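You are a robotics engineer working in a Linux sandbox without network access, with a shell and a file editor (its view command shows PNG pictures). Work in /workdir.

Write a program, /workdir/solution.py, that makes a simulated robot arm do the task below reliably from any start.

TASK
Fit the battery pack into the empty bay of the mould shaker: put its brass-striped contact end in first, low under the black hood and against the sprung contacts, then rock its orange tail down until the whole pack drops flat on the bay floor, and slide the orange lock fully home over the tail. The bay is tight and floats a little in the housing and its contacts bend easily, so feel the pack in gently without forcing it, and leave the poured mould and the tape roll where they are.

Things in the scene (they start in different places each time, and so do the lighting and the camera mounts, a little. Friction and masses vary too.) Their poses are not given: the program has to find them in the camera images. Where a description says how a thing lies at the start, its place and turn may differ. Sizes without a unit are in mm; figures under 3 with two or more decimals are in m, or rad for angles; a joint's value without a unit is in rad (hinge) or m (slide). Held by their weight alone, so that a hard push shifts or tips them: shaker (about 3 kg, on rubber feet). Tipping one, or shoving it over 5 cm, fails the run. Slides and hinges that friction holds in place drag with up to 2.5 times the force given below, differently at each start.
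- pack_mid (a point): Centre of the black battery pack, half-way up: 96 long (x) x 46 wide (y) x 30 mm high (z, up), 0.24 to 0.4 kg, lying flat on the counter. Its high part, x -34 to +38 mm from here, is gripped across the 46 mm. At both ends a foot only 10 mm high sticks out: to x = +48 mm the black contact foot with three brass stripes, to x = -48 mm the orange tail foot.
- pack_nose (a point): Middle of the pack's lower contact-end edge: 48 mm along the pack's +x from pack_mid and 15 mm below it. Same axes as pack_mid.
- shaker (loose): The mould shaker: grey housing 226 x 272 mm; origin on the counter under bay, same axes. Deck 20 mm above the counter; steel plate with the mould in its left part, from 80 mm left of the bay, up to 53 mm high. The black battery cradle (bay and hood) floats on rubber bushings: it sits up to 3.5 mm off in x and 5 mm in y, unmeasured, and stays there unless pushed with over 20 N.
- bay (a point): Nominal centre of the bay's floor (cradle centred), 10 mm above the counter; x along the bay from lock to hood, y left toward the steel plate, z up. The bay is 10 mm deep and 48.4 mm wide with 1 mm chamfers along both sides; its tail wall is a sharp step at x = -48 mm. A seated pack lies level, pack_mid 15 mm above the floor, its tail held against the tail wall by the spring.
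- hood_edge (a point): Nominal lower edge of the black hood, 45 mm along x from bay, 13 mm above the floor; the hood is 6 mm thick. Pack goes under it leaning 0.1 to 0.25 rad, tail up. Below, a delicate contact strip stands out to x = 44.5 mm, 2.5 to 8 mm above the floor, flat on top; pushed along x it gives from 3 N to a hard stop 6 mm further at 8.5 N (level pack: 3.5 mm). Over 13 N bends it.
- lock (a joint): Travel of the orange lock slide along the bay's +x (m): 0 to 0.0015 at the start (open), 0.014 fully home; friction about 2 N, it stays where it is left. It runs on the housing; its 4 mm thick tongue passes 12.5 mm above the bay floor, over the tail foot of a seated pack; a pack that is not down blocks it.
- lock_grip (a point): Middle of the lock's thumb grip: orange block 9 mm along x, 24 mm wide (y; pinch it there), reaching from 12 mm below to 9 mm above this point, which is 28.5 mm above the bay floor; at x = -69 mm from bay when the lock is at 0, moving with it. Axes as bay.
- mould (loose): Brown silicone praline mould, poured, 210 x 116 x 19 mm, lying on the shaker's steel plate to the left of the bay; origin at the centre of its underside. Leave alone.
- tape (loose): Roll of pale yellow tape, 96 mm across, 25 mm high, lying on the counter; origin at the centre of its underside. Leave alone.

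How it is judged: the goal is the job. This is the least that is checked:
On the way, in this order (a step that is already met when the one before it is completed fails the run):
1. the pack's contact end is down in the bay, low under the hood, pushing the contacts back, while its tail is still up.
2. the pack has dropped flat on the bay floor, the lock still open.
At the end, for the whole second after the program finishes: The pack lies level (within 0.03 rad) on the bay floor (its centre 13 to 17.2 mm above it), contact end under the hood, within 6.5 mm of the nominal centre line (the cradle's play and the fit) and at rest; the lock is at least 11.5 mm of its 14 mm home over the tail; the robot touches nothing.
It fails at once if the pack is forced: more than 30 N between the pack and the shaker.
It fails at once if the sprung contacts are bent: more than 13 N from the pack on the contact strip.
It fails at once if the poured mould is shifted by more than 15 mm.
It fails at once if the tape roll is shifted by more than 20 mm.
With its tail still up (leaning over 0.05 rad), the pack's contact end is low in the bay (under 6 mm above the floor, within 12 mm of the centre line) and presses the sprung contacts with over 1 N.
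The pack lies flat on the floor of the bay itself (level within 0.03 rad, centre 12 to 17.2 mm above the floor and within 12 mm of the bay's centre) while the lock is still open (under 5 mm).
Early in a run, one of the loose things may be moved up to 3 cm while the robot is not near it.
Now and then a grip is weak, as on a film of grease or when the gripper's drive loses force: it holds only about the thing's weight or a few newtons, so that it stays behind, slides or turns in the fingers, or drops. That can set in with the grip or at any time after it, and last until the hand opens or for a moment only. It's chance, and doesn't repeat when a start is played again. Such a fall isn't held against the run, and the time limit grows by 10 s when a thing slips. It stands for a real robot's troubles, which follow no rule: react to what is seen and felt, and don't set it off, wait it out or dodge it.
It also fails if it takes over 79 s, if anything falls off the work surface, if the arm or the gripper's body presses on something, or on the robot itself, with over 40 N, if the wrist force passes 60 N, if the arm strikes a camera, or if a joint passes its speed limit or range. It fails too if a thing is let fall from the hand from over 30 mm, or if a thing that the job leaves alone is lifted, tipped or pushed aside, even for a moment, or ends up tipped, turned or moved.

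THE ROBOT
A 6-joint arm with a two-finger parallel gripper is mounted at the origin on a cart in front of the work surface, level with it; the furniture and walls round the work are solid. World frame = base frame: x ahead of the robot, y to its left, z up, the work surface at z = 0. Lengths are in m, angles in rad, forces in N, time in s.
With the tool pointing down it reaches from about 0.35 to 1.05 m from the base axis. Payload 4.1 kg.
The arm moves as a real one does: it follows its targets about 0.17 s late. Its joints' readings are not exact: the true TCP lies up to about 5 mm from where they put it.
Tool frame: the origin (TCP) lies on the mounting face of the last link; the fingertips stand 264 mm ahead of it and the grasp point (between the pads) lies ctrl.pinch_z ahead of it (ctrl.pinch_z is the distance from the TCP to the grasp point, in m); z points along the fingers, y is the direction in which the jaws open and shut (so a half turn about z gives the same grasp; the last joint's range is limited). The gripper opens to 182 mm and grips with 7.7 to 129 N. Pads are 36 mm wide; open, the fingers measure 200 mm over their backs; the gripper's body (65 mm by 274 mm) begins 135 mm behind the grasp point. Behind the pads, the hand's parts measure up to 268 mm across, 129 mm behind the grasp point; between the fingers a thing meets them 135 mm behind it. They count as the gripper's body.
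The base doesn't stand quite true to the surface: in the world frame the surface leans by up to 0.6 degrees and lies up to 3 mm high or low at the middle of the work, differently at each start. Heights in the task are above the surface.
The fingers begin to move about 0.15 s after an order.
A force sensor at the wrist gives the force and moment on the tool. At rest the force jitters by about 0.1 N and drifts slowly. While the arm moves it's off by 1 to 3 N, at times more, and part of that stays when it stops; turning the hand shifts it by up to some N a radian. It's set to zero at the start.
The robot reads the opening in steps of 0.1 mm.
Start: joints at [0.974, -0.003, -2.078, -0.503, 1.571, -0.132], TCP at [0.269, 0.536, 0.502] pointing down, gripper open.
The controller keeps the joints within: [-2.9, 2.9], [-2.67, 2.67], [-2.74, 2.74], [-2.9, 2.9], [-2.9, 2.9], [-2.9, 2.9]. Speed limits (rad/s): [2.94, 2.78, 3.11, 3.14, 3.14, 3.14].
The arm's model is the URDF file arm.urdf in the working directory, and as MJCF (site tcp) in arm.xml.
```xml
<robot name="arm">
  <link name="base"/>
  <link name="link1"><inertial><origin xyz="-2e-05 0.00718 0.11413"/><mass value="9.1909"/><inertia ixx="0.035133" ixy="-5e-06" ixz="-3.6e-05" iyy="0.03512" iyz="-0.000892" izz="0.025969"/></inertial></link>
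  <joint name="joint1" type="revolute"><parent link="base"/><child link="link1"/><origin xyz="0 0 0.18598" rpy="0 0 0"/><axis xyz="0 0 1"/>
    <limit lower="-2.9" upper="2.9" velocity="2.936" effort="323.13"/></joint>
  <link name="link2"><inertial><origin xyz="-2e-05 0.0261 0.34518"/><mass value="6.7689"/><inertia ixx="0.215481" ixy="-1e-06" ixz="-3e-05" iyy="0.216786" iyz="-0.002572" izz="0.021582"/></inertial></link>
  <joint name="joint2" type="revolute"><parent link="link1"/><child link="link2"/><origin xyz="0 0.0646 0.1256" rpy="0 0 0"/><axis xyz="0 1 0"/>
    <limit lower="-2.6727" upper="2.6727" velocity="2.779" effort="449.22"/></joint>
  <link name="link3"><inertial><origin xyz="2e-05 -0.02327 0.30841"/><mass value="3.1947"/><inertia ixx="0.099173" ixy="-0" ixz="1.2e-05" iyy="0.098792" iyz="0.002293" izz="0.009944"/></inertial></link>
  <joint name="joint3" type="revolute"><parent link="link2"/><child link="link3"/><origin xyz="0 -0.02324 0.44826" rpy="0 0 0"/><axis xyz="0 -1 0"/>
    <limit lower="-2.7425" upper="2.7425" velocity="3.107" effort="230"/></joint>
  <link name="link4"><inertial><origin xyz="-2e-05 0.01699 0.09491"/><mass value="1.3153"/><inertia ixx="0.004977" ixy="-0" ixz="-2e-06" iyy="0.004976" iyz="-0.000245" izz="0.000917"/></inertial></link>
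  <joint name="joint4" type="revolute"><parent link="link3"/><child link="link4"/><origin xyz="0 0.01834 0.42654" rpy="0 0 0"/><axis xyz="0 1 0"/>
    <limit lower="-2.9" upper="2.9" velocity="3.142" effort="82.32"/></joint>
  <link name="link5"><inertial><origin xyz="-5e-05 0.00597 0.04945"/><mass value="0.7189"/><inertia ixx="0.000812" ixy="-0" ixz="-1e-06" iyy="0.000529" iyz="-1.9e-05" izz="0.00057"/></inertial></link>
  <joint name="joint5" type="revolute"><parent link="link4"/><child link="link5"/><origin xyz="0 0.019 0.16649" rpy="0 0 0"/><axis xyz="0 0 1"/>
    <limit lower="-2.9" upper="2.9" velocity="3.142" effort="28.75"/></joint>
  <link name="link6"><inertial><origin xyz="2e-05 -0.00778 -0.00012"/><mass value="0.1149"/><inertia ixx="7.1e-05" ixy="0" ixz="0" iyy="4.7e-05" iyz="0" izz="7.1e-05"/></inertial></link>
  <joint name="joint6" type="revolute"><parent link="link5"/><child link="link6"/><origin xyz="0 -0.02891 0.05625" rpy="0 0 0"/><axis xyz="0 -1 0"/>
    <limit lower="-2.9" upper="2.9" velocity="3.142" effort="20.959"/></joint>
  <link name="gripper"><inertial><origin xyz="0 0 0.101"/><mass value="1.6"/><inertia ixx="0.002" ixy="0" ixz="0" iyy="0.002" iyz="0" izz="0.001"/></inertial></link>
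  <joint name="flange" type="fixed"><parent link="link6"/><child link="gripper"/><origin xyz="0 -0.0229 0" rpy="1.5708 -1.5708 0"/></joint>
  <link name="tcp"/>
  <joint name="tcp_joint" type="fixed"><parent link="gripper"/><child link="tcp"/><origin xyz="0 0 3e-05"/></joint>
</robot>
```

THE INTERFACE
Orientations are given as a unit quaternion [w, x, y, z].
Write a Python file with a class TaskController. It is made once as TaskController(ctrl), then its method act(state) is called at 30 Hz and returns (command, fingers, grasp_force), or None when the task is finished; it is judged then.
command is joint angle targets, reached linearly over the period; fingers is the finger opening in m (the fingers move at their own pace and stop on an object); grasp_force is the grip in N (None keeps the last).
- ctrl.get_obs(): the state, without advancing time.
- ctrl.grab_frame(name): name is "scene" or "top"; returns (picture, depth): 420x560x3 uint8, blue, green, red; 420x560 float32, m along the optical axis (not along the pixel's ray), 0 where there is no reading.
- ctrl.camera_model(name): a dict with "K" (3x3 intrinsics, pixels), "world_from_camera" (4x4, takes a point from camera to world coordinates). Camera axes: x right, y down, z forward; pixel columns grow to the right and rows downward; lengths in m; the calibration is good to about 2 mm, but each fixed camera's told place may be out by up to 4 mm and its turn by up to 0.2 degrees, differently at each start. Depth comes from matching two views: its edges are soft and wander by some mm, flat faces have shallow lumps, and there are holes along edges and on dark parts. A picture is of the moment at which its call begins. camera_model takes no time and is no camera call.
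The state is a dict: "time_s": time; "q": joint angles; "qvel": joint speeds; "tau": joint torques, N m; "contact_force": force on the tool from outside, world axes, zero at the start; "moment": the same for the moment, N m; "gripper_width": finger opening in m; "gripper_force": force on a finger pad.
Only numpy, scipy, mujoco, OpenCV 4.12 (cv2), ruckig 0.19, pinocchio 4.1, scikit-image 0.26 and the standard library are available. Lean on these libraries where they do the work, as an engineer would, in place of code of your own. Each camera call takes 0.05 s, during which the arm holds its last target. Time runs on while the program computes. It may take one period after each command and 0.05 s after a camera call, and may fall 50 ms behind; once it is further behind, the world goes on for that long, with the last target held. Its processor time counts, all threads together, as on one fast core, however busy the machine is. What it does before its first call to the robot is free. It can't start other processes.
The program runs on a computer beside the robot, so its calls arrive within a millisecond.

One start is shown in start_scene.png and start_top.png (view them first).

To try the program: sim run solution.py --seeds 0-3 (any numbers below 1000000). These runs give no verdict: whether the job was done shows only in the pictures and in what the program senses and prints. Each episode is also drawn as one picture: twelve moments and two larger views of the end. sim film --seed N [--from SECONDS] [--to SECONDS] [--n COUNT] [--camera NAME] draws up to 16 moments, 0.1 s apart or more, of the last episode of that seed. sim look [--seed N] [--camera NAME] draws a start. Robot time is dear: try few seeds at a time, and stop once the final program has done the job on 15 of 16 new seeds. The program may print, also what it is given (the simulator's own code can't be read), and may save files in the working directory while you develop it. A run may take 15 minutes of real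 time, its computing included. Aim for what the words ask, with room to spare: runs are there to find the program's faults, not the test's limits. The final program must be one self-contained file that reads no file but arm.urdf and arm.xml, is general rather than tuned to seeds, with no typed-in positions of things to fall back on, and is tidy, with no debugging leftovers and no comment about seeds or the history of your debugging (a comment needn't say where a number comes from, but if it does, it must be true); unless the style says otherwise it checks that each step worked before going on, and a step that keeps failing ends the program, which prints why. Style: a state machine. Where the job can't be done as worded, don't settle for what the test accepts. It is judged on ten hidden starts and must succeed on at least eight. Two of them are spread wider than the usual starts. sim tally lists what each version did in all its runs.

View /workdir/start_scene.png

View /workdir/start_top.png

```bash
cd /workdir; ls -la; cat arm.xml; sim --help; nproc
```

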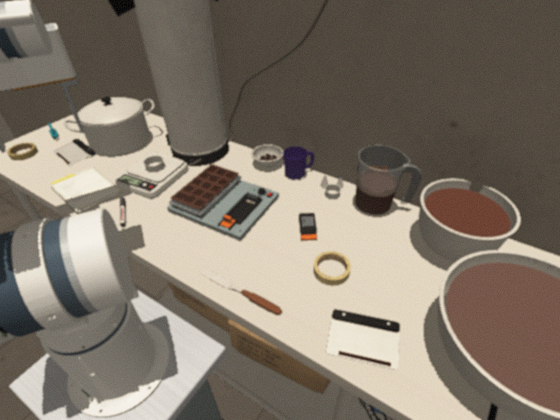

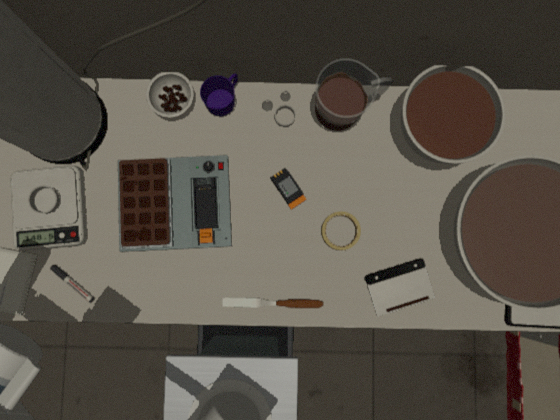

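```text
total 804
drwxr-xr-x  3 agent agent   4096 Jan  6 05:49 .
drwxr-xr-x 23 root  root    4096 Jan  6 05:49 ..
-rw-r--r--  1 agent agent   3056 Jan  1  1970 arm.urdf
-rw-r--r--  1 agent agent   2095 Jan  1  1970 arm.xml
drwxr-xr-x  2 agent agent   4096 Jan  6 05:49 pics
-rw-r--r--  1 agent agent 407028 Jan  1  1970 start_scene.png
-rw-r--r--  1 agent agent 389493 Jan  1  1970 start_top.png
<mujoco model="arm">
  <compiler angle="radian" eulerseq="XYZ"/>
  <worldbody>
    <body name="link1" pos="0 0 0.18598" euler="0 0 0">
      <joint name="joint1" axis="0 0 1" range="-2.9 2.9" armature="11.9"/>
      <inertial pos="-2e-05 0.00718 0.11413" mass="9.1909" fullinertia="0.035133 0.03512 0.025969 -5e-06 -3.6e-05 -0.000892"/>
      <body name="link2" pos="0 0.0646 0.1256" euler="0 0 0">
        <joint name="joint2" axis="0 1 0" range="-2.6727 2.6727" armature="20.3"/>
        <inertial pos="-2e-05 0.0261 0.34518" mass="6.7689" fullinertia="0.215481 0.216786 0.021582 -1e-06 -3e-05 -0.002572"/>
        <body name="link3" pos="0 -0.02324 0.44826" euler="0 0 0">
          <joint name="joint3" axis="0 -1 0" range="-2.7425 2.7425" armature="6.98"/>
          <inertial pos="2e-05 -0.02327 0.30841" mass="3.1947" fullinertia="0.099173 0.098792 0.009944 -0 1.2e-05 0.002293"/>
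          <body name="link4" pos="0 0.01834 0.42654" euler="0 0 0">
            <joint name="joint4" axis="0 1 0" range="-2.9 2.9" armature="0.504"/>
            <inertial pos="-2e-05 0.01699 0.09491" mass="1.3153" fullinertia="0.004977 0.004976 0.000917 -0 -2e-06 -0.000245"/>
            <body name="link5" pos="0 0.019 0.16649" euler="0 0 0">
              <joint name="joint5" axis="0 0 1" range="-2.9 2.9" armature="0.152"/>
              <inertial pos="-5e-05 0.00597 0.04945" mass="0.7189" fullinertia="0.000812 0.000529 0.00057 -0 -1e-06 -1.9e-05"/>
              <body name="link6" pos="0 -0.02891 0.05625" euler="0 0 0">
                <joint name="joint6" axis="0 -1 0" range="-2.9 2.9" armature="0.114"/>
                <inertial pos="2e-05 -0.00778 -0.00012" mass="0.1149" fullinertia="7.1e-05 4.7e-05 7.1e-05 0 0 0"/>
                <body name="gripper" pos="0 -0.0229 0" euler="1.5708 -1.5708 0">
                  <inertial pos="0 0 0.101" mass="1.6" diaginertia="0.002 0.002 0.001"/>
                  <site name="tcp" pos="0 0 3e-05"/>
                </body>
              </body>
            </body>
          </body>
        </body>
      </body>
    </body>
  </worldbody>
</mujoco>usage: sim [-h] {run,look,film,tally} ...

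positional arguments:
  {run,look,film,tally}

options:
  -h, --help            show this help message and exit
4
```

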